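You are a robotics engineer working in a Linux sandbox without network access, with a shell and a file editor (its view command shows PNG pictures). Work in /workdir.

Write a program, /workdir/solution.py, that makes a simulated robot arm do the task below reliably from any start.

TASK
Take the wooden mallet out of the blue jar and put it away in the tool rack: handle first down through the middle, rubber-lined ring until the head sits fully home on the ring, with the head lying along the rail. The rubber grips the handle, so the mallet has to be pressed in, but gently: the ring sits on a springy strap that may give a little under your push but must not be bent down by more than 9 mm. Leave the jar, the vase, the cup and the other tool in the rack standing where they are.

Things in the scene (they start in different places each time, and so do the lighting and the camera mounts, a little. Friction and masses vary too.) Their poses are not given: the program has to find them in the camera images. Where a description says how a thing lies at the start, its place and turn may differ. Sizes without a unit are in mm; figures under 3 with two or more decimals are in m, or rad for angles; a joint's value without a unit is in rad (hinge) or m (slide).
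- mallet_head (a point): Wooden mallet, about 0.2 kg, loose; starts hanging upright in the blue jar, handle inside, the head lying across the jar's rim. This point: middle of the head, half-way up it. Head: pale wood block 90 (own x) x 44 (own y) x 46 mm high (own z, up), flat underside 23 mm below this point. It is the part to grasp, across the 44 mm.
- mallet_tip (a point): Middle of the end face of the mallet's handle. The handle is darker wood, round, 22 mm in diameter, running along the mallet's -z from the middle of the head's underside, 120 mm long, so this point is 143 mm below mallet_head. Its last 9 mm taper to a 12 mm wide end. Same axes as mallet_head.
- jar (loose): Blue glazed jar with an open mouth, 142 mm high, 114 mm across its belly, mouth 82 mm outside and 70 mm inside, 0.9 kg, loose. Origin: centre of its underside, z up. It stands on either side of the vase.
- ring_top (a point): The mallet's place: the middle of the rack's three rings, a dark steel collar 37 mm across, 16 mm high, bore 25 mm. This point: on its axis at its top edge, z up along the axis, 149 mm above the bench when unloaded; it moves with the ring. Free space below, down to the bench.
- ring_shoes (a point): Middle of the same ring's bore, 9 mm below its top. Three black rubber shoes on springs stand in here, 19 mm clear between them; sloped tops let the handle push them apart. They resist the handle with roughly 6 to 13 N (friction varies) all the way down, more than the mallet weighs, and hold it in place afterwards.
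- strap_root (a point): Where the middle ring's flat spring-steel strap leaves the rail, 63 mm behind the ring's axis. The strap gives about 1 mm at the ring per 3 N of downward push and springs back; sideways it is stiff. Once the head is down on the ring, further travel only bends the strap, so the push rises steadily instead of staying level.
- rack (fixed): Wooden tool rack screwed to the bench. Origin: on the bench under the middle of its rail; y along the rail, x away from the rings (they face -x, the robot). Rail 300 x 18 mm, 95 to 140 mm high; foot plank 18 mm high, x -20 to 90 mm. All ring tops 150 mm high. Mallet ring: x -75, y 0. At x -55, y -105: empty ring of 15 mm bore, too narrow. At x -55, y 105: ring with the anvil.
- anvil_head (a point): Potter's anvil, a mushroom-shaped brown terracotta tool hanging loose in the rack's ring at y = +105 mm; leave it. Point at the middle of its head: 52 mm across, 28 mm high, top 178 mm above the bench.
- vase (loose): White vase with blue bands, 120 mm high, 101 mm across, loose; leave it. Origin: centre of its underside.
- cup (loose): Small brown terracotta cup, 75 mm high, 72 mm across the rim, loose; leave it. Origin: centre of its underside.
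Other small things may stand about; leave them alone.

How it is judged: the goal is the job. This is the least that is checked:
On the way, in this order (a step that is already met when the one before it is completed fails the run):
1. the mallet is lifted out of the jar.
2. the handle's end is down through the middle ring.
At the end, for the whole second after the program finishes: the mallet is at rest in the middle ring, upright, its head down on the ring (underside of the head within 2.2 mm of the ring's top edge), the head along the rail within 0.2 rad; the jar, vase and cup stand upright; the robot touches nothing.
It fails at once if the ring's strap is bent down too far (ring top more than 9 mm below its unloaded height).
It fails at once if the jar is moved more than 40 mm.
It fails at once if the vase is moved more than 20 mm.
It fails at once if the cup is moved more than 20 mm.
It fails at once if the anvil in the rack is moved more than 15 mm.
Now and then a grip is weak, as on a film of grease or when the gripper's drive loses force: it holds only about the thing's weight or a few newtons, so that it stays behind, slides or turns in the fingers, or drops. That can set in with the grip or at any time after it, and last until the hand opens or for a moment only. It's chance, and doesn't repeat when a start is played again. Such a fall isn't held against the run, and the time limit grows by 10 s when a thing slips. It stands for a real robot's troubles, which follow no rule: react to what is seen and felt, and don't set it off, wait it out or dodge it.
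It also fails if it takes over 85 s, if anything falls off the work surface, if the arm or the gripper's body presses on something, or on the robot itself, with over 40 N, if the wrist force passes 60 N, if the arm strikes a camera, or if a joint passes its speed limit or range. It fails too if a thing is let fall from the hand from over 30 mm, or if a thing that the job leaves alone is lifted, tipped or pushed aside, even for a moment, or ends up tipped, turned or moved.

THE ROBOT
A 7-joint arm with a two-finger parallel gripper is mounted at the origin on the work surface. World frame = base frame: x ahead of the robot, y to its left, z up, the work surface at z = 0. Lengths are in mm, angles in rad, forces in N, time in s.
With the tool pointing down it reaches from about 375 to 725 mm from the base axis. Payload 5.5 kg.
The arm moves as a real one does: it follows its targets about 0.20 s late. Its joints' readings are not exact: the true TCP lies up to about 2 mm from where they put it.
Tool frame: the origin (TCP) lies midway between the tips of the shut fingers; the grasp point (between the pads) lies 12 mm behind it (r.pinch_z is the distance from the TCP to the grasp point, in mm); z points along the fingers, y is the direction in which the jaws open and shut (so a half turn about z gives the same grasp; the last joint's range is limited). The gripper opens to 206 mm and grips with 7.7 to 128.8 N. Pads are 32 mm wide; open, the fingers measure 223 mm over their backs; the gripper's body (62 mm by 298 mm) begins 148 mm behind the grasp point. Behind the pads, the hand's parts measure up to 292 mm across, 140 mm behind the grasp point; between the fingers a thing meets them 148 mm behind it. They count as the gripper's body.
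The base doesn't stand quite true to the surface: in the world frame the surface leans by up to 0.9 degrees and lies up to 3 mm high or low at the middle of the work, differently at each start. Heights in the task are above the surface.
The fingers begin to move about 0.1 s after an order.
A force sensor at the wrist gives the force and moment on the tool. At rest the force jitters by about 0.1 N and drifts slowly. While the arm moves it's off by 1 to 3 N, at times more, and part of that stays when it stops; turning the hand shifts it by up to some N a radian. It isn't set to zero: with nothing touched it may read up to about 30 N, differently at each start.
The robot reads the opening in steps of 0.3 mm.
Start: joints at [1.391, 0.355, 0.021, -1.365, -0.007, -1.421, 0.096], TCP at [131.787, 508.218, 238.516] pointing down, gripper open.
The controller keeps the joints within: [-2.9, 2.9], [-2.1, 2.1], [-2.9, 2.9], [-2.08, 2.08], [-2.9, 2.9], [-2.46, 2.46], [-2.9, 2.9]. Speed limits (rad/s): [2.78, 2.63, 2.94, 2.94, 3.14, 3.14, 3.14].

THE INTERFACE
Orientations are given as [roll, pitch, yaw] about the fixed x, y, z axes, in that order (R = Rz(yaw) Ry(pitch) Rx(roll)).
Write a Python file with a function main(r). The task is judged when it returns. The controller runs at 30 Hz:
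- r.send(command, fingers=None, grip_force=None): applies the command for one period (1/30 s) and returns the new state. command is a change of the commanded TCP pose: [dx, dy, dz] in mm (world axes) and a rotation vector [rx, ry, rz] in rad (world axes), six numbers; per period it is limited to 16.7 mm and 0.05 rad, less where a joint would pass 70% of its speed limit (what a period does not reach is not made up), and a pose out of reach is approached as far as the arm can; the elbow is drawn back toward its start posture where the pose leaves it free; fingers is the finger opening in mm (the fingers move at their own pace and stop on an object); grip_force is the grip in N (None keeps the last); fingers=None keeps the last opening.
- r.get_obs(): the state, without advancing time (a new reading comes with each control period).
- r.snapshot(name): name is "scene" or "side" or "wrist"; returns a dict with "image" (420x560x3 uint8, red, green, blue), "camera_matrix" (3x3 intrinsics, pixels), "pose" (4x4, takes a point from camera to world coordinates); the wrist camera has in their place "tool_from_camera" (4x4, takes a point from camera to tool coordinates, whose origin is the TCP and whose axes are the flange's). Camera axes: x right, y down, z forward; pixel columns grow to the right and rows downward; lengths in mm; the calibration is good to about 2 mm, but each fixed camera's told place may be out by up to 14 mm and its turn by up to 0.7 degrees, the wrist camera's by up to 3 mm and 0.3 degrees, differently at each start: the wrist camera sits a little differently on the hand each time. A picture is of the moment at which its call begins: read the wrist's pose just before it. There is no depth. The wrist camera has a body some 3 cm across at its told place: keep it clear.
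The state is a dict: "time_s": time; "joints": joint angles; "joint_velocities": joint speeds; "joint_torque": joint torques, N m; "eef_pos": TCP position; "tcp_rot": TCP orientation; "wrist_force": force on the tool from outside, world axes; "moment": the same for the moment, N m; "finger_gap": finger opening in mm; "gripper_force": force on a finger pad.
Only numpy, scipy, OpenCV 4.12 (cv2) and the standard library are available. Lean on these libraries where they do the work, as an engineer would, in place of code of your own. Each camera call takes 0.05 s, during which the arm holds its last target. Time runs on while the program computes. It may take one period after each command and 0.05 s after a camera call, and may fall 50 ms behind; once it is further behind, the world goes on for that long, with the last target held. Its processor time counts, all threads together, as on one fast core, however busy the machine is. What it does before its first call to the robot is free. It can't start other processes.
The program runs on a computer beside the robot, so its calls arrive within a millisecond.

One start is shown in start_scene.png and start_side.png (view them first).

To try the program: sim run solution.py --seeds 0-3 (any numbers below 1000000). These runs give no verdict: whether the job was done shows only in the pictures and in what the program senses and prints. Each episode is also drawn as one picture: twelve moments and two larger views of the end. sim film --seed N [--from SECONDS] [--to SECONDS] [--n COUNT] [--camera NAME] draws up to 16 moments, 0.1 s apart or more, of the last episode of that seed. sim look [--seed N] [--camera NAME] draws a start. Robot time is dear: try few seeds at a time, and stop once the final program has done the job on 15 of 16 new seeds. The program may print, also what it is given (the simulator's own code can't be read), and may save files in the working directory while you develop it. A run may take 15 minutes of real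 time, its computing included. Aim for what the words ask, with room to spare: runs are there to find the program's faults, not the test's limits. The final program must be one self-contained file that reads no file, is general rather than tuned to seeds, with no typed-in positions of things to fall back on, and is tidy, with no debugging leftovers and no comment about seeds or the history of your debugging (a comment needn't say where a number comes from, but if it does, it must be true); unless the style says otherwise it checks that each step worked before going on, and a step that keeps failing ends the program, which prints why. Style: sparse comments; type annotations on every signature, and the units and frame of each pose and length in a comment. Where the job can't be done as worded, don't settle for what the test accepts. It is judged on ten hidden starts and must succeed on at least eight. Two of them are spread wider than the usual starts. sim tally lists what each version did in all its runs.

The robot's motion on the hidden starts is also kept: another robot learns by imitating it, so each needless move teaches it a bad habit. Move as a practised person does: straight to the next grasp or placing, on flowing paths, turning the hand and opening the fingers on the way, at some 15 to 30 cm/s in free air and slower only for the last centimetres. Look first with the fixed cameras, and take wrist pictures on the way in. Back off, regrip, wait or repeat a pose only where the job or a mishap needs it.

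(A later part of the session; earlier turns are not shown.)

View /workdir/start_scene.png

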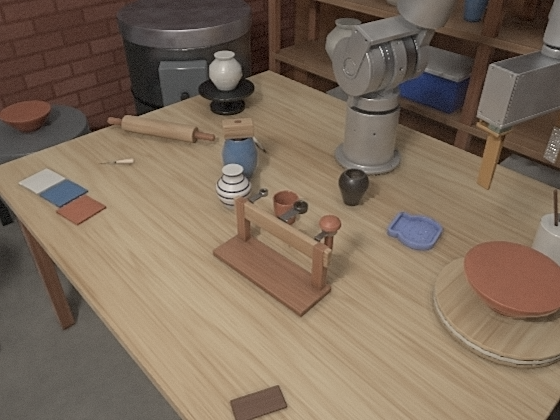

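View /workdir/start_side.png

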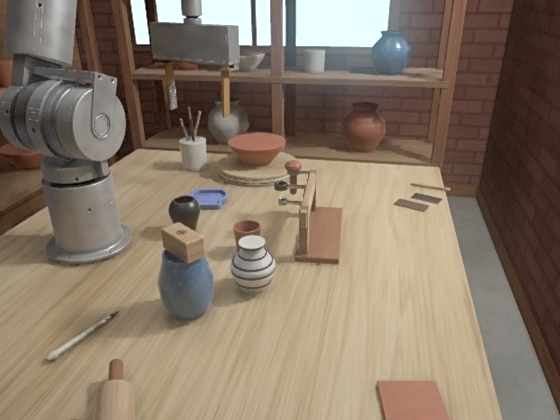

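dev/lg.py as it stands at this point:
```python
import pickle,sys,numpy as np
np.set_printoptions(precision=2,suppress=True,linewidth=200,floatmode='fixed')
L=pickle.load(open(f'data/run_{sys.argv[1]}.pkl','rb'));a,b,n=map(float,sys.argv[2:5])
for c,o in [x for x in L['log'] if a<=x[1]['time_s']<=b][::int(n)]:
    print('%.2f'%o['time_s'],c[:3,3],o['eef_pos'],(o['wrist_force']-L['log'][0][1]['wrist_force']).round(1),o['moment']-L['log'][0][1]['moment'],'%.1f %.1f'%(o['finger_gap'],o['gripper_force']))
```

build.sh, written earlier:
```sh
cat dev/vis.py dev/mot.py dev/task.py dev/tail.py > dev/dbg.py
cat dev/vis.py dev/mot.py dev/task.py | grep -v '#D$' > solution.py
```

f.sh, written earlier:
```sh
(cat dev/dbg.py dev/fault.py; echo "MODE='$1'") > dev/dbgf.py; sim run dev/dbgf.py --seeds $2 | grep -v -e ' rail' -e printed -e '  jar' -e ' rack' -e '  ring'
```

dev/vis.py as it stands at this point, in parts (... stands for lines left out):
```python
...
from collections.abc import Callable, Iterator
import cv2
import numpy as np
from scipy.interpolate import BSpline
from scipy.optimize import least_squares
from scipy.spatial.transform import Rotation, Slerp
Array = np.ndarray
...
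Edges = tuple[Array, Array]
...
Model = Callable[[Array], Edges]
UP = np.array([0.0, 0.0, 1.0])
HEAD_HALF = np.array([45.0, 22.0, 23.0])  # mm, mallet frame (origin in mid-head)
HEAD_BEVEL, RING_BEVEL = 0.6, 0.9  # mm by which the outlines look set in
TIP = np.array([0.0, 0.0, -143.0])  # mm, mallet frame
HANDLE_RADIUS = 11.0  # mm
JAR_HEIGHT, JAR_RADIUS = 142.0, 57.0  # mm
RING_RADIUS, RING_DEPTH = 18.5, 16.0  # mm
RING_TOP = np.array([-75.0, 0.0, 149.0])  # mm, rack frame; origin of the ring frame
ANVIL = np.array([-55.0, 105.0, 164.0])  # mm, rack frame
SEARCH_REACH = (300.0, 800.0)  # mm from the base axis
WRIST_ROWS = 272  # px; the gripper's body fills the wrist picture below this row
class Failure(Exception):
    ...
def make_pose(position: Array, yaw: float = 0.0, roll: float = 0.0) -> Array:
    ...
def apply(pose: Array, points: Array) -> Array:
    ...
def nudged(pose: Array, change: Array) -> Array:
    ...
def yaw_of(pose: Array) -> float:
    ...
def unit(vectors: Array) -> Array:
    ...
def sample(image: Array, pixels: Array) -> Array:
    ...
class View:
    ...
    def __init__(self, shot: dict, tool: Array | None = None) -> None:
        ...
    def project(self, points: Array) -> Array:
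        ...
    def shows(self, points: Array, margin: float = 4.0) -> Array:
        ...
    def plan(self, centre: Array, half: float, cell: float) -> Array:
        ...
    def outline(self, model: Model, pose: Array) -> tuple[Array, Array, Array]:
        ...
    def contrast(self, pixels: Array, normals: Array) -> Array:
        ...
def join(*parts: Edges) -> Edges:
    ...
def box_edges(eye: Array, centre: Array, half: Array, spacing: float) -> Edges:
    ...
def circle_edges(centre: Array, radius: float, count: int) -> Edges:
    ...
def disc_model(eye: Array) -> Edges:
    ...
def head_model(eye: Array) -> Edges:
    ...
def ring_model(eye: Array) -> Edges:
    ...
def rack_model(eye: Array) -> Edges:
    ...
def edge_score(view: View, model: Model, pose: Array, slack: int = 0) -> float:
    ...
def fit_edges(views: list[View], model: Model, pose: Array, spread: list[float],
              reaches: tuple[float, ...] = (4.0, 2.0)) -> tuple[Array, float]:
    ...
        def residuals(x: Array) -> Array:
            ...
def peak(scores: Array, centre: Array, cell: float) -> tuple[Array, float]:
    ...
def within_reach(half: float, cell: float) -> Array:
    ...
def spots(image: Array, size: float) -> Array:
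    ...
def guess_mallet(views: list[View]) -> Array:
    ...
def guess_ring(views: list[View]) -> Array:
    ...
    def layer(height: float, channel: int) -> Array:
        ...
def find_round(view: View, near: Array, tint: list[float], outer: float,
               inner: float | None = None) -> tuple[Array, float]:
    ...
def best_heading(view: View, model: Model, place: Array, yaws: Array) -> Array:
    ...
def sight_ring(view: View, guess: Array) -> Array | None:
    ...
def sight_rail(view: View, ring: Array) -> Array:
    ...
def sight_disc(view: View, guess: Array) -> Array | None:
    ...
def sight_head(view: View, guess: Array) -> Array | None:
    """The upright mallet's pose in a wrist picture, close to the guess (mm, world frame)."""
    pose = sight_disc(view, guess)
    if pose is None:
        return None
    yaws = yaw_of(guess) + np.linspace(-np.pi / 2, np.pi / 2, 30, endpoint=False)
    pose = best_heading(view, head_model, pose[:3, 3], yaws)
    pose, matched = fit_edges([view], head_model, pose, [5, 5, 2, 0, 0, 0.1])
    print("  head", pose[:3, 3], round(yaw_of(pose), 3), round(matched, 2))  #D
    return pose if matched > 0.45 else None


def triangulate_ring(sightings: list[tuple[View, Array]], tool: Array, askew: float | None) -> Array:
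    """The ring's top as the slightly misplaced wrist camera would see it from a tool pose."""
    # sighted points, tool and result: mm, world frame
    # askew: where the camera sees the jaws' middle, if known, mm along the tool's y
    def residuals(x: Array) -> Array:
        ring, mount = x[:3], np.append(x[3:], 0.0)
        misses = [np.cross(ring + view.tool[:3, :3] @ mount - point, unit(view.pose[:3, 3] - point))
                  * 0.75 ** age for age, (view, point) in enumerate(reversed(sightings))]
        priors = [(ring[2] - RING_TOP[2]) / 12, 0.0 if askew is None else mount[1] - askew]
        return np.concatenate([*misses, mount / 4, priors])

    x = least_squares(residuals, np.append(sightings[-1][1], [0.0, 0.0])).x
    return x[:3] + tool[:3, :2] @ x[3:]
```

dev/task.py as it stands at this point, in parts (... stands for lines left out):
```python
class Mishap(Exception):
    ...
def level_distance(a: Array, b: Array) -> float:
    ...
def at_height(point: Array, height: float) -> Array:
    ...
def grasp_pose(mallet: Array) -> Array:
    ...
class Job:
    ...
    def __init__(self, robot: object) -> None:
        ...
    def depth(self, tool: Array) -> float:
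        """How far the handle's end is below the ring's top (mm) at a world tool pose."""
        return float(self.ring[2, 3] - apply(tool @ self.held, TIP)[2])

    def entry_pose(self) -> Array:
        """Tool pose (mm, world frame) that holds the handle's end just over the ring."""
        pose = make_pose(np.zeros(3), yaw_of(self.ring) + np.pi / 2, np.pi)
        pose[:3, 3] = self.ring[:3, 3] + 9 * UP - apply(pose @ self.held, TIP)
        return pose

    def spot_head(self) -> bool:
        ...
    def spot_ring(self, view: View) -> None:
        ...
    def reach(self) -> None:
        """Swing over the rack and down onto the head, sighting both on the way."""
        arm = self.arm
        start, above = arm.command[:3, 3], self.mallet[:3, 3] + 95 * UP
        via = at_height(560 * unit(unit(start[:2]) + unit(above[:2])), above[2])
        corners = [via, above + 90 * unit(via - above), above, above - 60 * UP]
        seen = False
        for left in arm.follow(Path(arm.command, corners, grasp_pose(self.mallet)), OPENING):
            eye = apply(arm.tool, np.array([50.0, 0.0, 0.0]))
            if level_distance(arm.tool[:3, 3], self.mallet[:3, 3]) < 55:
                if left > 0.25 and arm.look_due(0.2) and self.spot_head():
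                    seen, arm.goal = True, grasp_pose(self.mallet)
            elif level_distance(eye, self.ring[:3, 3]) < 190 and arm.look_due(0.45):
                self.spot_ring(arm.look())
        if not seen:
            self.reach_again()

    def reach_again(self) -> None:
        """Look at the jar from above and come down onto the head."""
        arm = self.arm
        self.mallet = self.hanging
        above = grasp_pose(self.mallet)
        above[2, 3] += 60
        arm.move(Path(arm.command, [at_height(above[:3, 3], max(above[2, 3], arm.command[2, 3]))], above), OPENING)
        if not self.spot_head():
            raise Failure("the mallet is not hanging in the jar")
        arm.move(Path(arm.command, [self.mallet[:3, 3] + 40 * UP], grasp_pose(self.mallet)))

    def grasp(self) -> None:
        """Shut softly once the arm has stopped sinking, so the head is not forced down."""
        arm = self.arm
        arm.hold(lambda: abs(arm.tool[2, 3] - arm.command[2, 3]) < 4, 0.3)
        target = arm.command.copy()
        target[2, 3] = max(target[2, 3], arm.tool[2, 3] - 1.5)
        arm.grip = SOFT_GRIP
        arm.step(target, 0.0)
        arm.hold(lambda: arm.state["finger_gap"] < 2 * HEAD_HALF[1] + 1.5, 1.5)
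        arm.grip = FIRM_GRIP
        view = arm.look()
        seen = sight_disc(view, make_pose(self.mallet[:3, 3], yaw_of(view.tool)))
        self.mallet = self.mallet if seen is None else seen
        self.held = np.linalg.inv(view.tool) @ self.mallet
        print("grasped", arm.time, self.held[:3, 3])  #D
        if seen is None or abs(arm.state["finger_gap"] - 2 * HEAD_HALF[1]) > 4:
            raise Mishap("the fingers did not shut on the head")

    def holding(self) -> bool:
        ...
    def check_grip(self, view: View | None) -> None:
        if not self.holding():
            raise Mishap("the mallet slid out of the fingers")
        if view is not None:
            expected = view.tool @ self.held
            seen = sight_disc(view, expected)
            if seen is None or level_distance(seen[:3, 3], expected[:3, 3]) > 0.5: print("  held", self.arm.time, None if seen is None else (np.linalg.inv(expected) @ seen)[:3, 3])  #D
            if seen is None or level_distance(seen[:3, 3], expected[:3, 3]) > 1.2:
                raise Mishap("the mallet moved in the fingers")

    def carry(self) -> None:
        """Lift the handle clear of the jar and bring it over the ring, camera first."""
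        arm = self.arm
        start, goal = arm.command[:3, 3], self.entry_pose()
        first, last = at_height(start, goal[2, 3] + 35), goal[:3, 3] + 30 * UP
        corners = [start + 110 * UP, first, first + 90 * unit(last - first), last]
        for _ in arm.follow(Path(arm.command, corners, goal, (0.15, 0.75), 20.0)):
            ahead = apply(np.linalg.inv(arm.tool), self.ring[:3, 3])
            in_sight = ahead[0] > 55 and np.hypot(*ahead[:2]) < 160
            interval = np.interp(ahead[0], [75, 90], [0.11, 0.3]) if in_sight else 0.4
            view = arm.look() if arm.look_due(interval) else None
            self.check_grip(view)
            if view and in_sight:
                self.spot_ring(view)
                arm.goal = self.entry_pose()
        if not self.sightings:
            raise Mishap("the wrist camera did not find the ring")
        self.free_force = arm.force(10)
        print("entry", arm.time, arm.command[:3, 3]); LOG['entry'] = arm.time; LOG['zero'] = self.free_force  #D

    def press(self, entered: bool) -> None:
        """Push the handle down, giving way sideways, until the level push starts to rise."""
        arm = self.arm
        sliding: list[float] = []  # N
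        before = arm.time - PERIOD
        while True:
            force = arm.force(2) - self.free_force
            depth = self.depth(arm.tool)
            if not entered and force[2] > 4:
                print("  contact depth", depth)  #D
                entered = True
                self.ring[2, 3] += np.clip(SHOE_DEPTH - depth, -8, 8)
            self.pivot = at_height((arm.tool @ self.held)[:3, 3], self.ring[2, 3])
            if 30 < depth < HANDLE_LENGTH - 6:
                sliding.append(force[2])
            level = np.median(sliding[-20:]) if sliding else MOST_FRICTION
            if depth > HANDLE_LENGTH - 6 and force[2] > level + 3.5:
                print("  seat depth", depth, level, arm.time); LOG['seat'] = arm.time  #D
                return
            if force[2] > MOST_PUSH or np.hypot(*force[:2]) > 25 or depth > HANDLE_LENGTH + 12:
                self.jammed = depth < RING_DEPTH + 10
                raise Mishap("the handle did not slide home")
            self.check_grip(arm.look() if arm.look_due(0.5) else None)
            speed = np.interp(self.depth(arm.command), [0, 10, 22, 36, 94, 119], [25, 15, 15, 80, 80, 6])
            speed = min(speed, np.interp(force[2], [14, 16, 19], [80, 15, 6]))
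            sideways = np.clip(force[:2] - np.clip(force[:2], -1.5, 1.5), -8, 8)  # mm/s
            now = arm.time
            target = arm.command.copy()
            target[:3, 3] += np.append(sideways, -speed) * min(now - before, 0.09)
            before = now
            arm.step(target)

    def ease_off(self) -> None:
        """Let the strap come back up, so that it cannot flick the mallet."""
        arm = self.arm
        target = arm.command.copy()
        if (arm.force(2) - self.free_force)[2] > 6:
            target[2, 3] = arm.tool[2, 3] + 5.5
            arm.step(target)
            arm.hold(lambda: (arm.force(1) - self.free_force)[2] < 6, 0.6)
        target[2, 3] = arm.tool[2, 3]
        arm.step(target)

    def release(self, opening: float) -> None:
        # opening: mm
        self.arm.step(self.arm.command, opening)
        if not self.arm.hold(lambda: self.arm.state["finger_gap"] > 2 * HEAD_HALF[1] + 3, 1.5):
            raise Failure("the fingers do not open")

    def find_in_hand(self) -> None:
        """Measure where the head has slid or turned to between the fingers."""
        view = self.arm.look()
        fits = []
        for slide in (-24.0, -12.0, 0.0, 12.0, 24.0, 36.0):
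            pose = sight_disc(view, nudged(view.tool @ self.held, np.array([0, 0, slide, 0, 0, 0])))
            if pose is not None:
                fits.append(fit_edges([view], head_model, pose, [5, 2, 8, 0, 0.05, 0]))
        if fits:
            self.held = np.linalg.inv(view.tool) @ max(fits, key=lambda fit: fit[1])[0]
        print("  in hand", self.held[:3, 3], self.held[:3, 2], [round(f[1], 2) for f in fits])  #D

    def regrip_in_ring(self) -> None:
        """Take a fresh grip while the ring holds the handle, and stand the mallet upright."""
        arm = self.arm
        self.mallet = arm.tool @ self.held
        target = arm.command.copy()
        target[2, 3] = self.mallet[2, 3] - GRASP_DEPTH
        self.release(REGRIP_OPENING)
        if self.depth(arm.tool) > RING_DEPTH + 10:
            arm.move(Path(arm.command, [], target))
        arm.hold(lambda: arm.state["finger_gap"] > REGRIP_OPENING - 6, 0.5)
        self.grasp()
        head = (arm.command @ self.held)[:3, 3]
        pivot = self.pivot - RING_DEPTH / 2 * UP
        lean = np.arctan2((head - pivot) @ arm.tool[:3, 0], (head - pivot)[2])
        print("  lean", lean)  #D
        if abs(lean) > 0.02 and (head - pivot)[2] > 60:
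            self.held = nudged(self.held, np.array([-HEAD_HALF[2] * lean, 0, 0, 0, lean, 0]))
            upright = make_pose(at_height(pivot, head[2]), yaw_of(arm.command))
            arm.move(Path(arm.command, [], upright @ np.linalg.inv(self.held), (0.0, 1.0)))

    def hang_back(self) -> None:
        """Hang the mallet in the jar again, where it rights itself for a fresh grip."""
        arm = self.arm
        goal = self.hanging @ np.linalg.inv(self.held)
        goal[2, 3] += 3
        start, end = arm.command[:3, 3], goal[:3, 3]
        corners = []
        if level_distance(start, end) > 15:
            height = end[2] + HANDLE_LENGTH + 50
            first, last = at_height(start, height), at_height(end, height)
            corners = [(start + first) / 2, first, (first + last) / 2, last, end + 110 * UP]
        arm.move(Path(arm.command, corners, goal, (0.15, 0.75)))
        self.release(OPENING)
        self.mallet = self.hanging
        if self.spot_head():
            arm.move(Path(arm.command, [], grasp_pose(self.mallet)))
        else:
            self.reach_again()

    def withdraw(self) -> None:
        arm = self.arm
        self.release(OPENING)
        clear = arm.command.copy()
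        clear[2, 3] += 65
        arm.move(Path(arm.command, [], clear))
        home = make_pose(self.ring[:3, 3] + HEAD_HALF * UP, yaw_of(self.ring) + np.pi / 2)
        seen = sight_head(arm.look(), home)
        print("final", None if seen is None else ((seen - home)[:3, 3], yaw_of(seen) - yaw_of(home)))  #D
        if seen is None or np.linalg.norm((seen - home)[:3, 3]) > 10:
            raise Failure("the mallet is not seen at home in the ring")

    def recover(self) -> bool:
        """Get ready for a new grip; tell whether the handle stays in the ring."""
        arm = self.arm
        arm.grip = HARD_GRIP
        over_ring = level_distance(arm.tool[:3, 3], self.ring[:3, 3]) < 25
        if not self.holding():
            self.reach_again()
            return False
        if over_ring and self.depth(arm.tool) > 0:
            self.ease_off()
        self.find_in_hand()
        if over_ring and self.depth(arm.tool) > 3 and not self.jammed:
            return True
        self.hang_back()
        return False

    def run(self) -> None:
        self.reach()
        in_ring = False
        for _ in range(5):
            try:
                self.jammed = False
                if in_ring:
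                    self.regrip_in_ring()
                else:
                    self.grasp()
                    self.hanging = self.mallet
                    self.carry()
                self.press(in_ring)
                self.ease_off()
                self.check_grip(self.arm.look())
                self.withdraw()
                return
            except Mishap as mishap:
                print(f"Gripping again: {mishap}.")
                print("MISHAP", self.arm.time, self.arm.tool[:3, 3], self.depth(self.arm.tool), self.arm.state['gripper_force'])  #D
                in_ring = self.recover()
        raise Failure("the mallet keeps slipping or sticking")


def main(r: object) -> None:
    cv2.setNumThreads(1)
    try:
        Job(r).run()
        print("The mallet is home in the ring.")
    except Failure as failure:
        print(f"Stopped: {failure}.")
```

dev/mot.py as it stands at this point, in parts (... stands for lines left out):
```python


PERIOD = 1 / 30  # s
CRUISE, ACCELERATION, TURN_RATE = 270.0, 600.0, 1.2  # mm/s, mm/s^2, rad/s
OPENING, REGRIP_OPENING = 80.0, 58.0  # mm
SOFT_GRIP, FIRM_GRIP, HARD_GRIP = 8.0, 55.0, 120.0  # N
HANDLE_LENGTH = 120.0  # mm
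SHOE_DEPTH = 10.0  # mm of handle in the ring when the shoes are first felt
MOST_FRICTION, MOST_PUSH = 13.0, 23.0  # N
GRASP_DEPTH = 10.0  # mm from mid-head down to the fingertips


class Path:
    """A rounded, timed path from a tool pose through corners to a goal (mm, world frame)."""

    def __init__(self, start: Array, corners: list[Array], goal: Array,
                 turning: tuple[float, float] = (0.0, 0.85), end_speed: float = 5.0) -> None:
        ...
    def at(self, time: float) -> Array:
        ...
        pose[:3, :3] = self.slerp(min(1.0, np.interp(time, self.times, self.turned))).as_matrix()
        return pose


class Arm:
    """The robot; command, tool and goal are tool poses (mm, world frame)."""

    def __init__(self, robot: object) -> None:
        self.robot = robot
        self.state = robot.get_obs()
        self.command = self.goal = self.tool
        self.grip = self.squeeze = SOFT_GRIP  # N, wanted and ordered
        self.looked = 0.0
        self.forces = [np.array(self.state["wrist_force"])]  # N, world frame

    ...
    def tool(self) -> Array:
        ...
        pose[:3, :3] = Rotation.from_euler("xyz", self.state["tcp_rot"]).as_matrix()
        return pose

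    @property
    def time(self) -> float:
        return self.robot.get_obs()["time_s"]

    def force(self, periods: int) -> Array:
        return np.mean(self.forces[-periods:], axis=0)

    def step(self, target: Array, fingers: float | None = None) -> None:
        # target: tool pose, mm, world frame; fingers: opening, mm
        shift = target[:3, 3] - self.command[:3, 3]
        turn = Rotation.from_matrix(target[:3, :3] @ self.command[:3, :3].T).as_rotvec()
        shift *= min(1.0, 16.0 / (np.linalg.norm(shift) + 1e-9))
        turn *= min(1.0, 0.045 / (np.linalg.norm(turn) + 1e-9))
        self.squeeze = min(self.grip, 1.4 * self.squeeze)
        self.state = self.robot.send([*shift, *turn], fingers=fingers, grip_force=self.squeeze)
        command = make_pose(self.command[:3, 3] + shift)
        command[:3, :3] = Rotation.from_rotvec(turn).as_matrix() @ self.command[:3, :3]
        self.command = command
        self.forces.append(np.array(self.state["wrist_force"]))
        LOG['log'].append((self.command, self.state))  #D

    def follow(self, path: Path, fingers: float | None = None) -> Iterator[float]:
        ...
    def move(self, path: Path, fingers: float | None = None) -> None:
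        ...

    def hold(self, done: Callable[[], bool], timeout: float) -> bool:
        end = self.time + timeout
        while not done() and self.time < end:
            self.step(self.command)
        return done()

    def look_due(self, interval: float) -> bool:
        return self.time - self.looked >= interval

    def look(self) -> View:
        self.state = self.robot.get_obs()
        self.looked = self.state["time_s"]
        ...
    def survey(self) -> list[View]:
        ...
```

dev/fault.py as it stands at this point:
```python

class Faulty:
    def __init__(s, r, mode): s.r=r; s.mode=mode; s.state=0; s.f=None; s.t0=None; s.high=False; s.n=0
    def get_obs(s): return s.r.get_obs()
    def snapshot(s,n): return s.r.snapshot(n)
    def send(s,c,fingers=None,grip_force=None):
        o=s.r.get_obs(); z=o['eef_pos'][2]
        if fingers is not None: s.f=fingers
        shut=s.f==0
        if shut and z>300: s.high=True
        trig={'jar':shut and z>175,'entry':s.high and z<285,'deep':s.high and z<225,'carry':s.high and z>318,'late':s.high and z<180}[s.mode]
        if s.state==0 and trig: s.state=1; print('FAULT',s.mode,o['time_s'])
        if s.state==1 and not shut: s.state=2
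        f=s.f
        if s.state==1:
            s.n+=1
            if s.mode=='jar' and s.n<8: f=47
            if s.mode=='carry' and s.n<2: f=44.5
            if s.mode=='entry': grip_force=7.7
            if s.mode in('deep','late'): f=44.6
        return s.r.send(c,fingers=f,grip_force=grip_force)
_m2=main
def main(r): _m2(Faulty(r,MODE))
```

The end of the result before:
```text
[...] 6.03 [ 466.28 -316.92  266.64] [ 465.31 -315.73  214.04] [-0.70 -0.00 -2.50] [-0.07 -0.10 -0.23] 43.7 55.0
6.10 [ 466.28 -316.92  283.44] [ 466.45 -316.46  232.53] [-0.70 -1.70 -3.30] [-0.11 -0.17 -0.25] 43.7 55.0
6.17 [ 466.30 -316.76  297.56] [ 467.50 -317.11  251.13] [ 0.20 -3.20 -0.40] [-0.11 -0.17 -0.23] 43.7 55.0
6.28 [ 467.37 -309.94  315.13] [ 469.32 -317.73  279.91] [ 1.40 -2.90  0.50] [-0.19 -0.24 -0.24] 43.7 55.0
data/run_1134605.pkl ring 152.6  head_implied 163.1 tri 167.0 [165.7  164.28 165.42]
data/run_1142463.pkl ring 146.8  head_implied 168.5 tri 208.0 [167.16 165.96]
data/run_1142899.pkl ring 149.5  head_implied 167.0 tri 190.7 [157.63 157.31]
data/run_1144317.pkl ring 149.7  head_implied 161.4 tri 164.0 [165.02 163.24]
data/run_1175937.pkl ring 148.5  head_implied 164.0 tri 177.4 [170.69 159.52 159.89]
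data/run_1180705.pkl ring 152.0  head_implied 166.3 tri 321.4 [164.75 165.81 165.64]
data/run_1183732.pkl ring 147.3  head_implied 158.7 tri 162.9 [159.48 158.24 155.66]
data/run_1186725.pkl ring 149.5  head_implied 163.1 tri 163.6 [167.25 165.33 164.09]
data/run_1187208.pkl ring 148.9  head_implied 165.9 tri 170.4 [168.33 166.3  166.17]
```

```bash
cd /workdir; python3 - <<'E'
s=open('dev/vis.py').read()
s=s.replace("return pose if matched > 0.45 else None","return pose if matched > 0.55 else None")
s=s.replace("(ring[2] - RING_TOP[2]) / 12","(ring[2] - RING_TOP[2]) / 7")
s=s.replace("tool: Array, askew: float | None) -> Array:","tool: Array,\n                     askew: float | None) -> Array:")
open('dev/vis.py','w').write(s)
E
cat > dev/task.py <<'E'


class Mishap(Exception):
    """Something went wrong that a fresh grip can put right."""


class Missed(Mishap):
    """The handle did not go into the ring."""


def level_distance(a: Array, b: Array) -> float:
    # a, b: poses, mm, world frame
    return float(np.linalg.norm((a - b)[:2, 3]))


def at_height(point: Array, height: float) -> Array:
    # point and height: mm, world frame
    return np.append(point[:2], height)


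def grasp_pose(mallet: Array, raised: float = 0.0) -> Array:
    # mallet, the height raised above it and the returned tool pose: mm, world frame
    return make_pose(mallet[:3, 3] + (raised - GRASP_DEPTH) * UP, yaw_of(mallet), np.pi)


class Job:
    """The steps of the task and what is known about the scene."""

    def __init__(self, robot: Any) -> None:
        self.arm = Arm(robot)
        views = self.arm.survey()
        mallet = guess_mallet(views)
        # Of the two equal grasps, take the one from which the wrist turns least to the rack.
        lowest = np.arctan2(mallet[1, 3], mallet[0, 3]) - 0.6
        yaw = lowest + (yaw_of(mallet) - lowest) % np.pi
        self.mallet = make_pose(mallet[:3, 3], yaw)  # as last seen at rest, mm, world frame
        self.hanging = self.mallet  # the mallet's first place in the jar, mm, world frame
        self.held = np.eye(4)  # the gripped mallet, mm, tool frame
        self.ring = guess_ring(views)  # mm, world frame
        self.sightings: list[tuple[View, Array]] = []  # of the ring's top, mm, world frame
        self.bore = self.ring[:3, 3]  # where the handle runs through the ring, mm, world frame
        self.free_force = np.zeros(3)  # N, world frame, with the mallet held in free air

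    def depth(self, tool: Array) -> float:
        """How far the handle's end is below the ring's top (mm) at a world tool pose."""
        return float(self.ring[2, 3] - apply(tool @ self.held, TIP)[2])

    def load(self) -> Array:
        """The ring's force on the mallet (N, world frame)."""
        return self.arm.force(2) - self.free_force

    def holding(self) -> bool:
        return abs(self.arm.gap - HEAD_WIDTH) < 4

    def entry_pose(self) -> Array:
        """Tool pose (mm, world frame) that holds the handle's end just over the ring."""
        pose = make_pose(np.zeros(3), yaw_of(self.ring) + np.pi / 2, np.pi)
        pose[:3, 3] = self.ring[:3, 3] + 9 * UP - apply(pose @ self.held, TIP)
        return pose

    def spot_head(self) -> bool:
        seen = sight_head(self.arm.look(), self.mallet)
        if seen is not None:
            # One picture gives only a rough height, so lean on the jar's.
            seen[2, 3] += 0.3 * (JAR_HEIGHT + HEAD_HALF[2] - seen[2, 3])
            self.mallet = seen
        return seen is not None

    def spot_ring(self, view: View) -> None:
        seen = sight_ring(view, self.ring) if view.shows(self.ring[:3, 3], 25) else None
        if seen is None or (self.sightings and level_distance(seen, self.ring) > 15):
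            return
        if len(self.sightings) < 2:
            self.ring = sight_rail(view, seen)
        self.sightings.append((view, seen[:3, 3]))
        askew = self.held[1, 3] if self.holding() else None
        self.ring[:3, 3] = triangulate_ring(self.sightings, self.entry_pose(), askew)

    def reach(self) -> None:
        """Swing over the rack and down onto the head, sighting both on the way."""
        arm = self.arm
        # way points: mm, world frame
        start, above = arm.command[:3, 3], self.mallet[:3, 3] + 95 * UP
        via = at_height(560 * unit(unit(start[:2]) + unit(above[:2])), above[2])
        corners = [via, above + 90 * unit(via - above), above, above - 60 * UP]
        seen = False
        for left in arm.follow(Path(arm.command, corners, grasp_pose(self.mallet)), OPENING):
            if level_distance(arm.tool, self.mallet) < 45:
                if left > 0.25 and arm.look_due(0.18) and self.spot_head():
                    seen, arm.goal = True, grasp_pose(self.mallet)
                if not seen and arm.tool[2, 3] < self.mallet[2, 3] + 45:
                    break
            elif level_distance(arm.tool, self.ring) < 170 and arm.look_due(0.45):
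                self.spot_ring(arm.look())
        if not seen:
            self.reach_again()
        self.hanging = self.mallet

    def reach_again(self) -> None:
        """Look at the jar from above and come down onto the head."""
        arm = self.arm
        self.mallet = self.hanging
        above = grasp_pose(self.mallet, 70)  # mm, world frame
        corner = at_height(above[:3, 3], max(above[2, 3], arm.command[2, 3]))
        arm.move(Path(arm.command, [at_height(arm.command[:3, 3], corner[2]), corner], above),
                 OPENING)
        if not any(self.spot_head() for _ in range(6)):
            raise Failure("the mallet is neither in the hand nor hanging in the jar")
        arm.move(Path(arm.command, [self.mallet[:3, 3] + 50 * UP], grasp_pose(self.mallet),
                      (0.0, 0.4)))

    def grasp(self) -> None:
        """Shut softly once the arm has stopped sinking, so the head is not forced down."""
        arm = self.arm
        arm.hold(lambda: abs(arm.tool[2, 3] - arm.command[2, 3]) < 4, 0.3)
        target = arm.command.copy()  # mm, world frame
        target[2, 3] = max(target[2, 3], arm.tool[2, 3] - 1.5)
        arm.grip = SOFT_GRIP
        arm.step(target, 0.0)
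        arm.hold(lambda: arm.gap < HEAD_WIDTH + 1.5, 1.5)
        arm.grip = FIRM_GRIP
        view = arm.look()
        seen = sight_disc(view, make_pose(self.mallet[:3, 3], yaw_of(view.tool)))
        self.mallet = self.mallet if seen is None else seen
        self.held = np.linalg.inv(view.tool) @ self.mallet
        print("grasped", arm.time, self.held[:3, 3])  #D
        if seen is None or not self.holding():
            raise Mishap("the fingers did not shut on the head")

    def check_grip(self, view: View | None, play: float) -> None:
        # play: mm by which the head's disc may seem to have moved
        if not self.holding():
            raise Mishap("the mallet slid out of the fingers")
        if self.arm.weak_periods > 4:
            raise Mishap("the grip has lost its force")
        if view is not None:
            expected = view.tool @ self.held  # mm, world frame
            seen = sight_disc(view, expected)
            if seen is None or level_distance(seen, expected) > 0.35: print("  held", self.arm.time, None if seen is None else (np.linalg.inv(expected) @ seen)[:3, 3])  #D
            if seen is None or level_distance(seen, expected) > play:
                raise Mishap("the mallet moved in the fingers")

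    def carry(self) -> None:
        """Lift the handle clear of the jar and bring it over the ring, camera first."""
        arm = self.arm
        # way points: mm, world frame
        start, goal = arm.command[:3, 3], self.entry_pose()
        first, last = at_height(start, goal[2, 3] + 35), goal[:3, 3] + 30 * UP
        corners = [start + 110 * UP, first, first + 90 * unit(last - first), last]
        for _ in arm.follow(Path(arm.command, corners, goal, (0.15, 0.75), 20.0)):
            ahead = apply(np.linalg.inv(arm.tool), self.ring[:3, 3])  # mm, tool frame
            in_sight = ahead[0] > 55 and np.hypot(*ahead[:2]) < 160
            interval = np.interp(ahead[0], [75, 90], [0.11, 0.3]) if in_sight else 0.4
            view = arm.look() if arm.look_due(interval) else None
            self.check_grip(view, 0.7)
            if view is not None and in_sight:
                self.spot_ring(view)
                arm.goal = self.entry_pose()
        if not self.sightings:
            raise Missed("the wrist camera did not find the ring")
        self.free_force = arm.force(10)
        print("entry", arm.time, arm.command[:3, 3]); LOG['entry'] = arm.time; LOG['zero'] = self.free_force  #D

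    def press(self, entered: bool) -> None:
        """Push the handle down, giving way sideways, until the level push starts to rise."""
        arm = self.arm
        # depths: mm of handle below the ring's top; they are less sure after a new grip
        doubt = 6.0 if entered else 0.0
        steady_from, home_from = max(30.0, self.depth(arm.tool) + 8), HANDLE_LENGTH - 6 - doubt
        sliding: list[float] = []  # N
        before = arm.time - PERIOD
        while True:
            force, depth = self.load(), self.depth(arm.tool)
            if not entered and force[2] > 4:
                print("  contact depth", depth)  #D
                entered = True
                self.ring[2, 3] += np.clip(SHOE_DEPTH - depth, -10, 10)
            self.bore = at_height((arm.tool @ self.held)[:3, 3], self.ring[2, 3] - RING_DEPTH / 2)
            if steady_from < depth < home_from:
                sliding.append(force[2])
            level = np.median(sliding[-20:]) if len(sliding) > 5 else MOST_FRICTION
            if depth > home_from and force[2] > level + SEATING_RISE:
                print("  seat depth", depth, level, arm.time); LOG['seat'] = arm.time  #D
                return
            if force[2] > MOST_PUSH or np.hypot(*force[:2]) > MOST_PUSH:
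                raise (Missed if depth < 30 else Mishap)("the handle is stuck")
            if level < 2.5 or depth > HANDLE_LENGTH + 13 + doubt:
                self.check_grip(arm.look(), 1.2)
                raise Missed("the ring is not felt where it should be")
            if depth > 70 and self.held[2, 3] < -HEAD_HALF[2]:
                raise Mishap("the fingertips reach below the head")
            interval = 0.2 if entered and force[2] < 4 else 0.5
            self.check_grip(arm.look() if arm.look_due(interval) else None, 1.2)
            # speeds: mm/s, world frame
            speed = min(np.interp(self.depth(arm.command), [0, 10, 22, 36, 94 - doubt, 119 - doubt],
                                  [25, 15, 15, 80, 80, 6]),
                        np.interp(force[2], [2.5, 4.5, 14.5, 16.5, 19], [25, 80, 80, 15, 6]))
            sideways = np.clip(force[:2] - np.clip(force[:2], -1.5, 1.5), -8, 8)
            now = arm.time
            target = arm.command.copy()  # mm, world frame
            target[:3, 3] += np.append(sideways, -speed) * min(now - before, 0.09)
            before = now
            arm.step(target)

    def ease_off(self) -> None:
        """Let the strap come back up, so that it cannot flick the mallet."""
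        arm = self.arm
        target = arm.command.copy()  # mm, world frame
        if self.load()[2] > 6:
            target[2, 3] = arm.tool[2, 3] + 5.5
            arm.step(target)
            arm.hold(lambda: self.load()[2] < 7, 0.6)
        target[2, 3] = arm.tool[2, 3]
        arm.step(target)

    def release(self, opening: float) -> None:
        # opening: mm
        self.arm.step(self.arm.command, opening)
        if not self.arm.hold(lambda: self.arm.gap > HEAD_WIDTH + 3, 1.5):
            raise Failure("the fingers do not open")

    def withdraw(self) -> None:
        arm = self.arm
        self.release(OPENING)
        clear = arm.command.copy()  # mm, world frame
        clear[2, 3] += 65
        arm.move(Path(arm.command, [], clear))
        # home and seen: mallet poses, mm, world frame
        home = make_pose(self.ring[:3, 3] + HEAD_HALF * UP, yaw_of(self.ring) + np.pi / 2)
        seen = sight_head(arm.look(), home)
        print("final", None if seen is None else ((seen - home)[:3, 3], yaw_of(seen) - yaw_of(home)))  #D
        arm.survey()  #D
        if (seen is None or np.linalg.norm((seen - home)[:3, 3]) > 12
                or abs(np.sin(yaw_of(seen) - yaw_of(home))) > 0.15):
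            raise Failure("the mallet is not seen at home in the ring")

    def find_in_hand(self) -> None:
        """Measure where the head has slid or turned to between the fingers."""
        view = self.arm.look()
        fits = []
        for slide in (-24.0, -12.0, 0.0, 12.0, 24.0, 36.0):  # mm along the mallet's z
            pose = sight_disc(view, view.tool @ self.held @ make_pose(slide * UP))
            if pose is not None:
                fits.append(fit_edges([view], head_model, pose, [5, 2, 8, 0, 0.05, 0]))
        if fits:
            self.held = np.linalg.inv(view.tool) @ max(fits, key=lambda fit: fit[1])[0]
        print("  in hand", self.held[:3, 3], self.held[:3, 2], [round(f[1], 2) for f in fits])  #D

    def regrip_in_ring(self) -> None:
        """Take a fresh grip while the ring holds the handle, and stand the mallet upright."""
        arm = self.arm
        self.mallet = arm.tool @ self.held
        target = arm.command.copy()  # mm, world frame
        target[2, 3] = self.mallet[2, 3] - GRASP_DEPTH
        self.release(REGRIP_OPENING)
        # With only its end in the ring the mallet would soon lean over, so then shut at once.
        if self.depth(arm.tool) > 30:
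            arm.move(Path(arm.command, [], target))
        self.grasp()
        top = apply(arm.tool @ self.held, HEAD_HALF * UP) - self.bore  # mm, world axes
        lean = np.arctan2(top @ arm.tool[:3, 0], top[2])
        print("  lean", lean)  #D
        if abs(lean) > 0.03 and top[2] > 80:
            self.held = nudged(self.held, np.array([-HEAD_HALF[2] * lean, 0, 0, 0, lean, 0]))
            upright = make_pose(at_height(self.bore, self.mallet[2, 3]), yaw_of(arm.command))
            arm.move(Path(arm.command, [], upright @ np.linalg.inv(self.held), (0.0, 1.0)))

    def hang_back(self) -> None:
        """Hang the mallet in the jar again, where it rights itself for a fresh grip."""
        arm = self.arm
        # goal and way points: mm, world frame
        goal = make_pose(3 * UP) @ self.hanging @ np.linalg.inv(self.held)
        start, end = arm.command[:3, 3], goal[:3, 3]
        corners = [at_height(end, start[2])]
        if level_distance(arm.command, goal) > 15:
            height = max(start[2], end[2] + HANDLE_LENGTH + 45)
            first, last = at_height(start, height), at_height(end, height)
            corners = [at_height(start, max(start[2], height - 40)), first,
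                       (first + last) / 2, last, end + HANDLE_LENGTH * UP]
        for _ in arm.follow(Path(arm.command, corners, goal, (0.1, 0.6))):
            if not self.holding():
                arm.step(arm.tool, OPENING)
                self.reach_again()
                return
            if arm.tool[2, 3] < end[2] + 15 and level_distance(arm.tool, goal) < 15:
                arm.grip = SOFT_GRIP
        self.release(OPENING)
        self.mallet = self.hanging
        arm.settle()
        if self.spot_head():
            arm.move(Path(arm.command, [], grasp_pose(self.mallet)))
        else:
            self.reach_again()

    def recover(self, mishap: Mishap) -> bool:
        """Get ready for a new grip; tell whether the handle stays in the ring."""
        arm = self.arm
        arm.grip = HARD_GRIP
        at_ring = level_distance(arm.tool, self.ring) < 25 and self.depth(arm.tool) > -5
        if at_ring:
            self.ease_off()
        arm.settle()
        if self.holding():
            self.find_in_hand()
        if not self.holding():
            self.reach_again()
        elif at_ring and self.depth(arm.tool) > 2 and not isinstance(mishap, Missed):
            return True
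        else:
            self.hang_back()
        return False

    def run(self) -> None:
        self.reach()
        in_ring = False
        for _ in range(ATTEMPTS):
            try:
                if in_ring:
                    self.regrip_in_ring()
                else:
                    self.grasp()
                    self.carry()
                self.press(in_ring)
                self.ease_off()
                self.check_grip(self.arm.look(), 1.2)
                self.withdraw()
                return
            except Mishap as mishap:
                print(f"Mishap: {mishap}.")
                print("MISHAP", self.arm.time, self.arm.tool[:3, 3], self.depth(self.arm.tool), self.arm.state['gripper_force'])  #D
                in_ring = self.recover(mishap)
        raise Failure("the mallet keeps slipping or sticking")


def main(r: Any) -> None:
    cv2.setNumThreads(1)
    try:
        Job(r).run()
        print("The mallet is home in the ring.")
    except Failure as failure:
        print(f"Stopped: {failure}.")
E
python3 - <<'E'
s=open('dev/mot.py').read()
s=s.replace("HANDLE_LENGTH = 120.0  # mm","HEAD_WIDTH, HANDLE_LENGTH = 44.0, 120.0  # mm").replace("MOST_FRICTION, MOST_PUSH = 13.0, 23.0  # N","MOST_FRICTION, SEATING_RISE, MOST_PUSH = 13.0, 3.5, 23.0  # N\nATTEMPTS = 5")
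s=s.replace("robot: object","robot: Any").replace("        self.looked = 0.0\n","        self.weak_periods = 0\n        self.looked = 0.0\n")
s=s.replace("        LOG['log']","        weak = self.gap < HEAD_WIDTH + 1.5 and self.state[\"gripper_force\"] < 0.4 * self.squeeze\n        self.weak_periods = self.weak_periods + 1 if weak else 0\n        LOG['log']")
s=s.replace("    def force(",'''    @property
    def gap(self) -> float:
        return self.state["finger_gap"]  # mm

    def force(''')
s=s.replace("    def look_due",'''    def settle(self) -> None:
        self.hold(lambda: np.abs(self.state["joint_velocities"]).max() < 0.04, 0.4)

    def look_due''')
open('dev/mot.py','w').write(s)
s=open('dev/vis.py').read().replace("Iterator\n","Iterator\nfrom typing import Any\n",1);open('dev/vis.py','w').write(s)
s=open('dev/fault.py').read()
s=s.replace("'entry':s.high and z<285","'entry':s.high and z<269,'miss':s.high and z<285,'weak':s.high and z>322").replace("if s.mode=='entry': grip_force=7.7","if s.mode=='weak': grip_force=7.7\n            if s.mode=='miss' and s.n<1: pass").replace("('deep','late')","('deep','late','entry')").replace("s.n<8: f=47","s.n<5: f=44.6")
s=s.replace("def main(r): _m2(Faulty(r,MODE))",'''def main(r):
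    if MODE=='miss':
        e=Job.entry_pose;rc=Job.recover
        Job.entry_pose=lambda s: make_pose(np.array([0,0 if hasattr(s,'x') else 14.,0]))@e(s)
        def rec(s,m): s.x=1; return rc(s,m)
        Job.recover=rec
    _m2(Faulty(r,MODE))''')
open('dev/fault.py','w').write(s)
E
sed -i "s/-e '  ring'/-e '  ring' -e '  disc'/" dev/f.sh
sh dev/build.sh; sh dev/f.sh jar 12; sh dev/f.sh entry 9; sh dev/f.sh weak 15; sh dev/f.sh miss 13
```

```text
seed 12: ran (21.94 s, 0.17 s of it while the program computed)
  peaks (forces smoothed over 0.04 s; joint_speed as a share of its limit): {'wrist_N': 29.81, 'joint_speed': 0.43}
      head [ 508.1  -170.11  168.85] 2.126 0.91
      head [ 508.13 -170.38  166.  ] 2.149 0.86
      head [ 508.34 -170.28  165.51] 2.144 0.84
      head [ 508.49 -169.83  167.27] 2.14 0.87
    grasped 4.975 [-2.31 -1.35 -8.92]
    FAULT jar 5.425
    Mishap: the grip has lost its force.
    MISHAP 5.6917 [ 508.72 -168.71  240.16] 44.770984277364136 0.0
      head [ 502.36 -171.93  165.78] 2.172 0.83
    grasped 8.2917 [-0.26 -1.46 -8.32]
    Mishap: the grip has lost its force.
    MISHAP 8.5917 [ 499.87 -169.93  160.28] 125.24299801453586 3.1078463047742844
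      in hand [ 1.91 -1.3  16.44] [ 0.03 -0.   -1.  ] [0.86, 0.9]
      head [ 509.54 -172.14  166.76] 2.132 0.81
    grasped 10.5083 [-0.24 -1.33 -7.81]
    entry 13.575 [447.42 284.79 294.17]
      contact depth 10.356467658003794
      seat depth 126.00575808823285 12.27471922897789 18.8083
      head [447.82 284.08 170.05] 1.393 0.84
    final (array([ 1.88, -0.57, -2.52]), 0.011905552346438641)
    The mallet is home in the ring.
    log 1170045
    SUM grasp 32.8 entry 18.1 seat 18.4 lat 3.8 shift [-0.66  0.92] q7 2.42
seed 12 drawn, picture: /workdir/pics/film_36_12.png
1 run
seed 9: ran (16.47 s, 0.17 s of it while the program computed)
  peaks (forces smoothed over 0.04 s; joint_speed as a share of its limit): {'wrist_N': 26.05, 'joint_speed': 0.22}
      head [472.7  -50.73 165.96] 1.433 0.89
      head [472.64 -49.87 166.78] 1.429 0.91
      head [472.71 -49.93 166.6 ] 1.43 0.89
    grasped 4.4167 [-2.01  0.68 -9.04]
    entry 6.5333 [547.44 138.88 291.85]
      contact depth 12.056676613656634
    FAULT entry 7.95
      held 8.1667 [-1.84 -0.19 -0.01]
    Mishap: the mallet moved in the fingers.
    MISHAP 8.1667 [548.03 139.06 266.06] 14.74706489502455 0.0984669872559607
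      in hand [ -1.75   0.78 -16.18] [ 0.03 -0.   -1.  ] [0.78, 0.79]
    grasped 8.6667 [ -0.65   0.67 -14.53]
      lean 0.006655968723731236
      seat depth 122.02522900022478 11.797550087918811 13.6
      head [548.84 136.33 170.6 ] 1.742 0.88
    final (array([ 0.11, -0.27,  0.76]), 0.006015544900179748)
    The mallet is home in the ring.
    log 1142463
    SUM grasp 30.8 entry 19.5 seat 17.5 lat 4.2 shift [-0.19 -2.94] q7 1.57
seed 9 drawn, picture: /workdir/pics/film_37_9.png
1 run
seed 15: ran (21.23 s, 0.17 s of it while the program computed)
  peaks (forces smoothed over 0.04 s; joint_speed as a share of its limit): {'wrist_N': 16.12, 'joint_speed': 0.35}
      head [ 466.37 -319.36  162.39] -1.007 0.69
      head [ 466.67 -318.3   159.52] -1.011 0.82
      head [ 466.36 -316.78  157.09] -1.014 0.85
      head [ 466.43 -316.54  157.66] -1.008 0.91
    grasped 5.4333 [  1.33  -3.64 -10.37]
    FAULT weak 6.6
    Mishap: the grip has lost its force.
    MISHAP 6.8167 [ 475.18 -277.3   331.84] -45.98558980230706 7.6753681898117065
      in hand [  1.42  -3.78 -11.02] [ 0.01  0.   -1.  ] [0.87, 0.87, 0.87]
      head [ 465.6  -318.94  160.02] -1.024 0.89
    grasped 10.1 [ 0.62 -3.6  -9.83]
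    entry 13.6833 [527.04  90.59 293.59]
      contact depth 10.813207389531215
      seat depth 122.57043933570671 12.02417619436114 18.3667
      head [524.42  91.09 173.71] 1.292 0.86
    final (array([ 0.65, -0.81,  0.39]), 0.0008712927892724487)
    The mallet is home in the ring.
    log 1144228
    SUM grasp 19.8 entry 20.0 seat 17.4 lat 4.7 shift [ 0.33 -0.17] q7 1.17
seed 15 drawn, picture: /workdir/pics/film_38_15.png
1 run
seed 13: ran (24.51 s, 0.17 s of it while the program computed)
  peaks (forces smoothed over 0.04 s; joint_speed as a share of its limit): {'wrist_N': 24.25, 'joint_speed': 0.27}
      head [ 495.98 -165.42  166.35] 0.085 0.77
      head [ 495.42 -165.72  163.9 ] 0.057 0.79
      head [ 495.36 -165.51  163.91] 0.063 0.76
      head [ 496.02 -165.15  167.4 ] 0.067 0.78
    grasped 4.8417 [ 0.13  0.89 -9.77]
    entry 7.8083 [511.5  225.91 293.22]
    FAULT miss 8.3917
      contact depth 0.467946911808383
    Mishap: the handle is stuck.
    MISHAP 8.8417 [511.94 225.72 277.37] 16.331381963263567 55.020607709884644
      in hand [-0.42  0.92 -7.78] [-0.01 -0.   -1.  ] [0.86, 0.89, 0.85]
      head [ 496.15 -162.08  164.14] 0.051 0.78
    grasped 13.825 [ 0.84  0.96 -8.78]
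    entry 16.8583 [511.49 211.29 293.89]
      contact depth 11.91625301295349
      seat depth 121.92517565192387 12.151576507037 21.575
      head [513.65 212.72 176.05] 1.437 0.84
    final (array([0.94, 0.55, 4.59]), 0.007375734252647037)
    The mallet is home in the ring.
    log 1143413
    SUM grasp 26.7 entry 20.6 seat 17.3 lat 4.6 shift [-0.75 -0.01] q7 1.1
seed 13 drawn, picture: /workdir/pics/film_39_13.png
1 run
```

```bash
cd /workdir; python3 dev/lg.py 1142463 3.9 4.75 1; python3 - <<'E'
s=open('dev/task.py').read()
if 'self.twist' not in s:
    s=s.replace("        self.free_force = np.zeros(3)","        self.twist = np.copysign(ENTRY_TWIST, yaw - yaw_of(self.ring) - np.pi / 2)  # still to turn\n        self.free_force = np.zeros(3)")
    s=s.replace("pose = make_pose(np.zeros(3), yaw_of(self.ring) + np.pi / 2, np.pi)","pose = make_pose(np.zeros(3), yaw_of(self.ring) + np.pi / 2 + self.twist, np.pi)")
    a=s.index("            now = arm.time\n");b=s.index("            arm.step(target)",a)
    s=s[:a]+'''            elapsed, before = min(arm.time - before, 0.09), arm.time
            turn = np.clip(self.twist, -0.4 * elapsed, 0.4 * elapsed) if entered else 0.0
            self.twist -= turn
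            # target: tool pose, mm, world frame
            target = (arm.command @ self.held @ make_pose(np.zeros(3), -turn)
                      @ np.linalg.inv(self.held))
            target[:3, 3] += np.append(sideways, -speed) * elapsed
'''+s[b:]
    open('dev/task.py','w').write(s)
    s=open('dev/mot.py').read().replace("ATTEMPTS = 5","ENTRY_TWIST = 0.25  # rad of the hand's turn kept back to work the handle past the shoes\nATTEMPTS = 5");open('dev/mot.py','w').write(s)
E
sh dev/build.sh; sim run dev/dbg.py --seeds 13,15 | grep -e ^seed -e SUM -e depth -e final -e held -e ishap;  python3 dev/lg.py 1143413 8.6 10.6 2
```

```text
3.90 [472.40 -49.33 156.58] [470.95 -48.48 167.14] [-0.10 -0.30 -0.50] [ 0.01 -0.02 -0.01] 80.1 0.0
3.93 [472.46 -49.45 156.08] [471.41 -48.40 165.03] [ 0.40  0.20 -0.50] [-0.01 -0.01 -0.02] 80.1 0.0
3.97 [472.51 -49.54 156.09] [471.71 -48.35 163.17] [ 0.20  0.00 -1.20] [-0.00 -0.01 -0.01] 80.1 0.0
4.00 [472.55 -49.62 156.10] [471.89 -48.32 161.58] [ 0.40  0.40 -0.90] [-0.00 -0.01  0.00] 80.1 0.0
4.03 [472.58 -49.68 156.10] [472.00 -48.31 160.28] [-0.10  0.30 -0.60] [-0.01  0.01 -0.02] 80.1 0.0
4.07 [472.58 -49.68 156.10] [472.08 -48.28 159.27] [-0.10  0.30 -0.90] [-0.01  0.00 -0.02] 80.1 0.0
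4.10 [472.58 -49.68 157.77] [472.16 -48.24 158.53] [-0.20 -0.30 -0.90] [-0.01  0.02 -0.01] 80.1 0.0
4.13 [472.58 -49.68 157.77] [472.28 -48.15 158.03] [ 0.00 -0.10 -0.80] [-0.02 -0.00 -0.03] 80.1 0.0
4.17 [472.58 -49.68 157.77] [472.34 -48.02 157.73] [-0.10 -0.00 -0.10] [-0.01  0.01 -0.03] 80.1 0.0
4.20 [472.58 -49.68 157.77] [472.39 -47.83 157.55] [-0.40  0.20 -0.40] [-0.02  0.03 -0.03] 77.2 0.0
4.23 [472.58 -49.68 157.77] [472.53 -47.61 157.43] [ 0.10  0.10 -0.10] [-0.03 -0.00 -0.02] 71.5 0.0
4.27 [472.58 -49.68 157.77] [472.68 -47.37 157.31] [-0.00  0.40 -0.40] [ 0.02  0.02 -0.03] 64.1 0.0
4.30 [472.58 -49.68 157.77] [472.82 -47.35 157.23] [-0.30  0.30 -0.10] [ 0.01  0.02 -0.02] 56.5 0.0
4.33 [472.58 -49.68 157.77] [472.94 -47.59 157.17] [-0.10  0.40  0.00] [ 0.00 -0.02 -0.01] 48.2 0.0
4.37 [472.58 -49.68 157.77] [473.02 -47.89 157.09] [2.10 1.00 3.10] [ 0.29 -0.23 -0.03] 44.0 8.0
4.45 [472.58 -49.68 159.07] [473.10 -48.04 156.86] [-5.60  3.90 24.80] [ 1.18  2.08 -0.06] 44.0 11.2
4.48 [472.58 -49.68 160.36] [473.20 -48.09 156.87] [-8.00  4.80 28.30] [ 1.43  2.75 -0.08] 44.0 15.7
4.52 [472.58 -49.68 161.66] [473.34 -48.18 156.91] [-2.70  2.10  8.30] [ 0.60  0.86 -0.03] 44.0 22.0
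4.55 [472.58 -49.68 163.95] [473.47 -48.26 156.99] [-0.20  0.10 -2.20] [-0.03  0.04 -0.02] 44.0 30.7
4.58 [472.58 -49.68 166.98] [473.65 -48.36 157.14] [-0.10  0.30 -2.60] [-0.00 -0.01 -0.01] 43.7 43.0
4.62 [472.58 -49.68 170.76] [473.85 -48.51 157.45] [ 1.00  0.10 -3.00] [-0.01 -0.16 -0.02] 43.7 55.0
4.65 [472.58 -49.68 175.29] [473.30 -48.68 158.02] [ 1.70  0.10 -3.60] [-0.03 -0.21 -0.02] 43.7 55.0
4.68 [472.58 -49.68 180.47] [471.76 -48.78 159.07] [ 0.50 -0.10 -3.80] [-0.01 -0.05 -0.00] 43.7 55.0
4.72 [472.58 -49.68 186.28] [470.02 -48.82 160.87] [ 0.50 -0.50 -4.70] [-0.02  0.10 -0.01] 43.7 55.0
4.75 [472.58 -49.68 192.80] [468.79 -48.84 163.59] [-0.90 -0.60 -5.10] [-0.01  0.16 -0.01] 43.7 55.0
seed 13: ran (15.07 s, 0.17 s of it while the program computed)
      contact depth 10.872195923420946
      seat depth 121.66295583906427 11.399799399786456 12.2
    final (array([1.82, 0.32, 3.49]), -0.0011073443965374796)
    SUM grasp 4.2 entry 18.0 seat 16.7 lat 4.2 shift [ 0.14 -0.32] q7 0.93
seed 15: ran (23.82 s, 0.17 s of it while the program computed)
      held 7.9333 [ 2.94 -0.02 -0.01]
    Mishap: the mallet moved in the fingers.
      contact depth 16.773989295581714
      seat depth 120.58344007624711 11.029900375962045 20.9833
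    final (array([ 0.88, -1.33,  1.34]), 0.0003931025242489561)
    SUM grasp 31.2 entry 16.1 seat 16.4 lat 4.6 shift [0.02 0.78] q7 1.07
seed 13 drawn, picture: /workdir/pics/film_41_13.png
seed 15 drawn, picture: /workdir/pics/film_41_15.png
8.62 [511.33 212.09 273.46] [511.47 212.36 277.02] [-0.10  0.80 -0.70] [ 0.18  0.17 -0.09] 43.7 55.0
8.73 [511.33 212.09 271.71] [511.47 212.66 275.23] [-0.40  1.20  1.60] [ 0.51  0.38 -0.08] 43.7 55.0
8.80 [511.33 212.09 270.71] [511.54 212.84 274.36] [-1.10  1.90  1.70] [ 0.65  0.42 -0.09] 43.7 55.0
8.87 [511.33 212.09 269.71] [511.61 212.96 273.42] [-1.30  1.90  3.60] [ 0.75  0.52 -0.08] 43.7 55.0
8.93 [511.32 212.08 268.71] [511.61 212.96 272.41] [-2.00  2.80  5.60] [ 0.92  0.66 -0.09] 43.7 55.0
9.00 [511.29 212.11 267.71] [511.60 212.92 271.41] [-1.90  2.90  8.20] [ 1.06  0.83 -0.10] 43.7 55.0
9.07 [511.25 212.15 266.71] [511.62 212.90 270.48] [-1.90  2.00  9.90] [ 0.99  0.89 -0.11] 43.7 55.0
9.13 [511.23 212.15 265.71] [511.61 212.95 269.53] [-1.50  0.90 12.20] [ 0.71  0.71 -0.11] 43.7 55.0
9.25 [511.21 212.11 263.96] [511.56 213.02 267.80] [-0.40  1.10 14.50] [ 0.42  0.32 -0.07] 43.7 55.0
9.32 [511.20 212.09 262.96] [511.50 213.05 266.87] [-0.90  0.50 15.80] [ 0.33  0.30 -0.08] 43.7 55.0
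9.38 [511.20 212.07 262.14] [511.37 213.06 265.75] [-0.60  0.90  8.30] [ 0.28 -0.00 -0.01] 43.7 55.0
9.45 [511.20 212.04 261.14] [511.10 213.21 264.40] [2.30 0.00 7.20] [-0.01 -0.89 -0.02] 43.7 55.0
9.52 [511.24 212.03 259.97] [510.79 213.70 263.11] [ 3.40 -2.10  9.00] [-0.60 -1.30 -0.00] 43.7 55.0
9.58 [511.36 211.98 258.41] [510.59 214.04 262.03] [ 2.50 -1.70 10.30] [-0.78 -1.19  0.03] 43.7 55.0
9.65 [511.45 211.94 256.33] [510.63 214.19 261.07] [ 2.40 -2.00 10.10] [-0.79 -0.97  0.06] 43.7 55.0
9.77 [511.56 211.83 251.32] [510.88 214.47 259.14] [ 2.00 -3.10 10.10] [-1.25 -0.74  0.07] 43.7 55.0
9.83 [511.60 211.71 246.88] [511.10 214.64 257.59] [ 1.20 -2.90 10.50] [-1.46 -0.43  0.09] 43.7 55.0
9.90 [511.60 211.59 241.54] [511.69 214.24 255.04] [-1.10 -0.50 10.50] [-0.21  0.44  0.09] 43.7 55.0
9.97 [511.60 211.58 236.21] [512.35 213.27 251.37] [-1.50  0.50 10.90] [0.40 0.77 0.08] 43.7 55.0
10.03 [511.59 211.58 230.88] [512.64 212.51 246.82] [-2.00  1.80 11.00] [0.70 0.76 0.07] 43.7 55.0
10.10 [511.55 211.59 225.54] [512.53 212.37 241.76] [-1.70  1.80 11.00] [0.74 0.58 0.09] 43.7 55.0
10.17 [511.54 211.60 220.21] [512.43 212.34 236.54] [-0.30  2.00  9.80] [0.76 0.49 0.07] 43.7 55.0
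10.28 [511.54 211.62 210.88] [512.26 212.31 227.43] [-1.20  1.70 10.70] [0.83 0.25 0.07] 43.7 55.0
10.35 [511.53 211.63 205.54] [512.22 212.30 222.67] [-1.90  0.90 11.40] [0.72 0.51 0.07] 43.7 55.0
10.42 [511.51 211.63 200.21] [512.46 212.48 217.56] [-2.00  1.10 10.50] [0.63 0.61 0.07] 43.7 55.0
10.48 [511.48 211.63 194.88] [512.46 212.49 212.00] [-1.20  1.30 10.90] [0.65 0.51 0.09] 43.7 55.0
10.55 [511.48 211.63 189.54] [512.33 212.41 206.34] [-1.90  1.60 11.50] [0.72 0.40 0.08] 43.7 55.0
```

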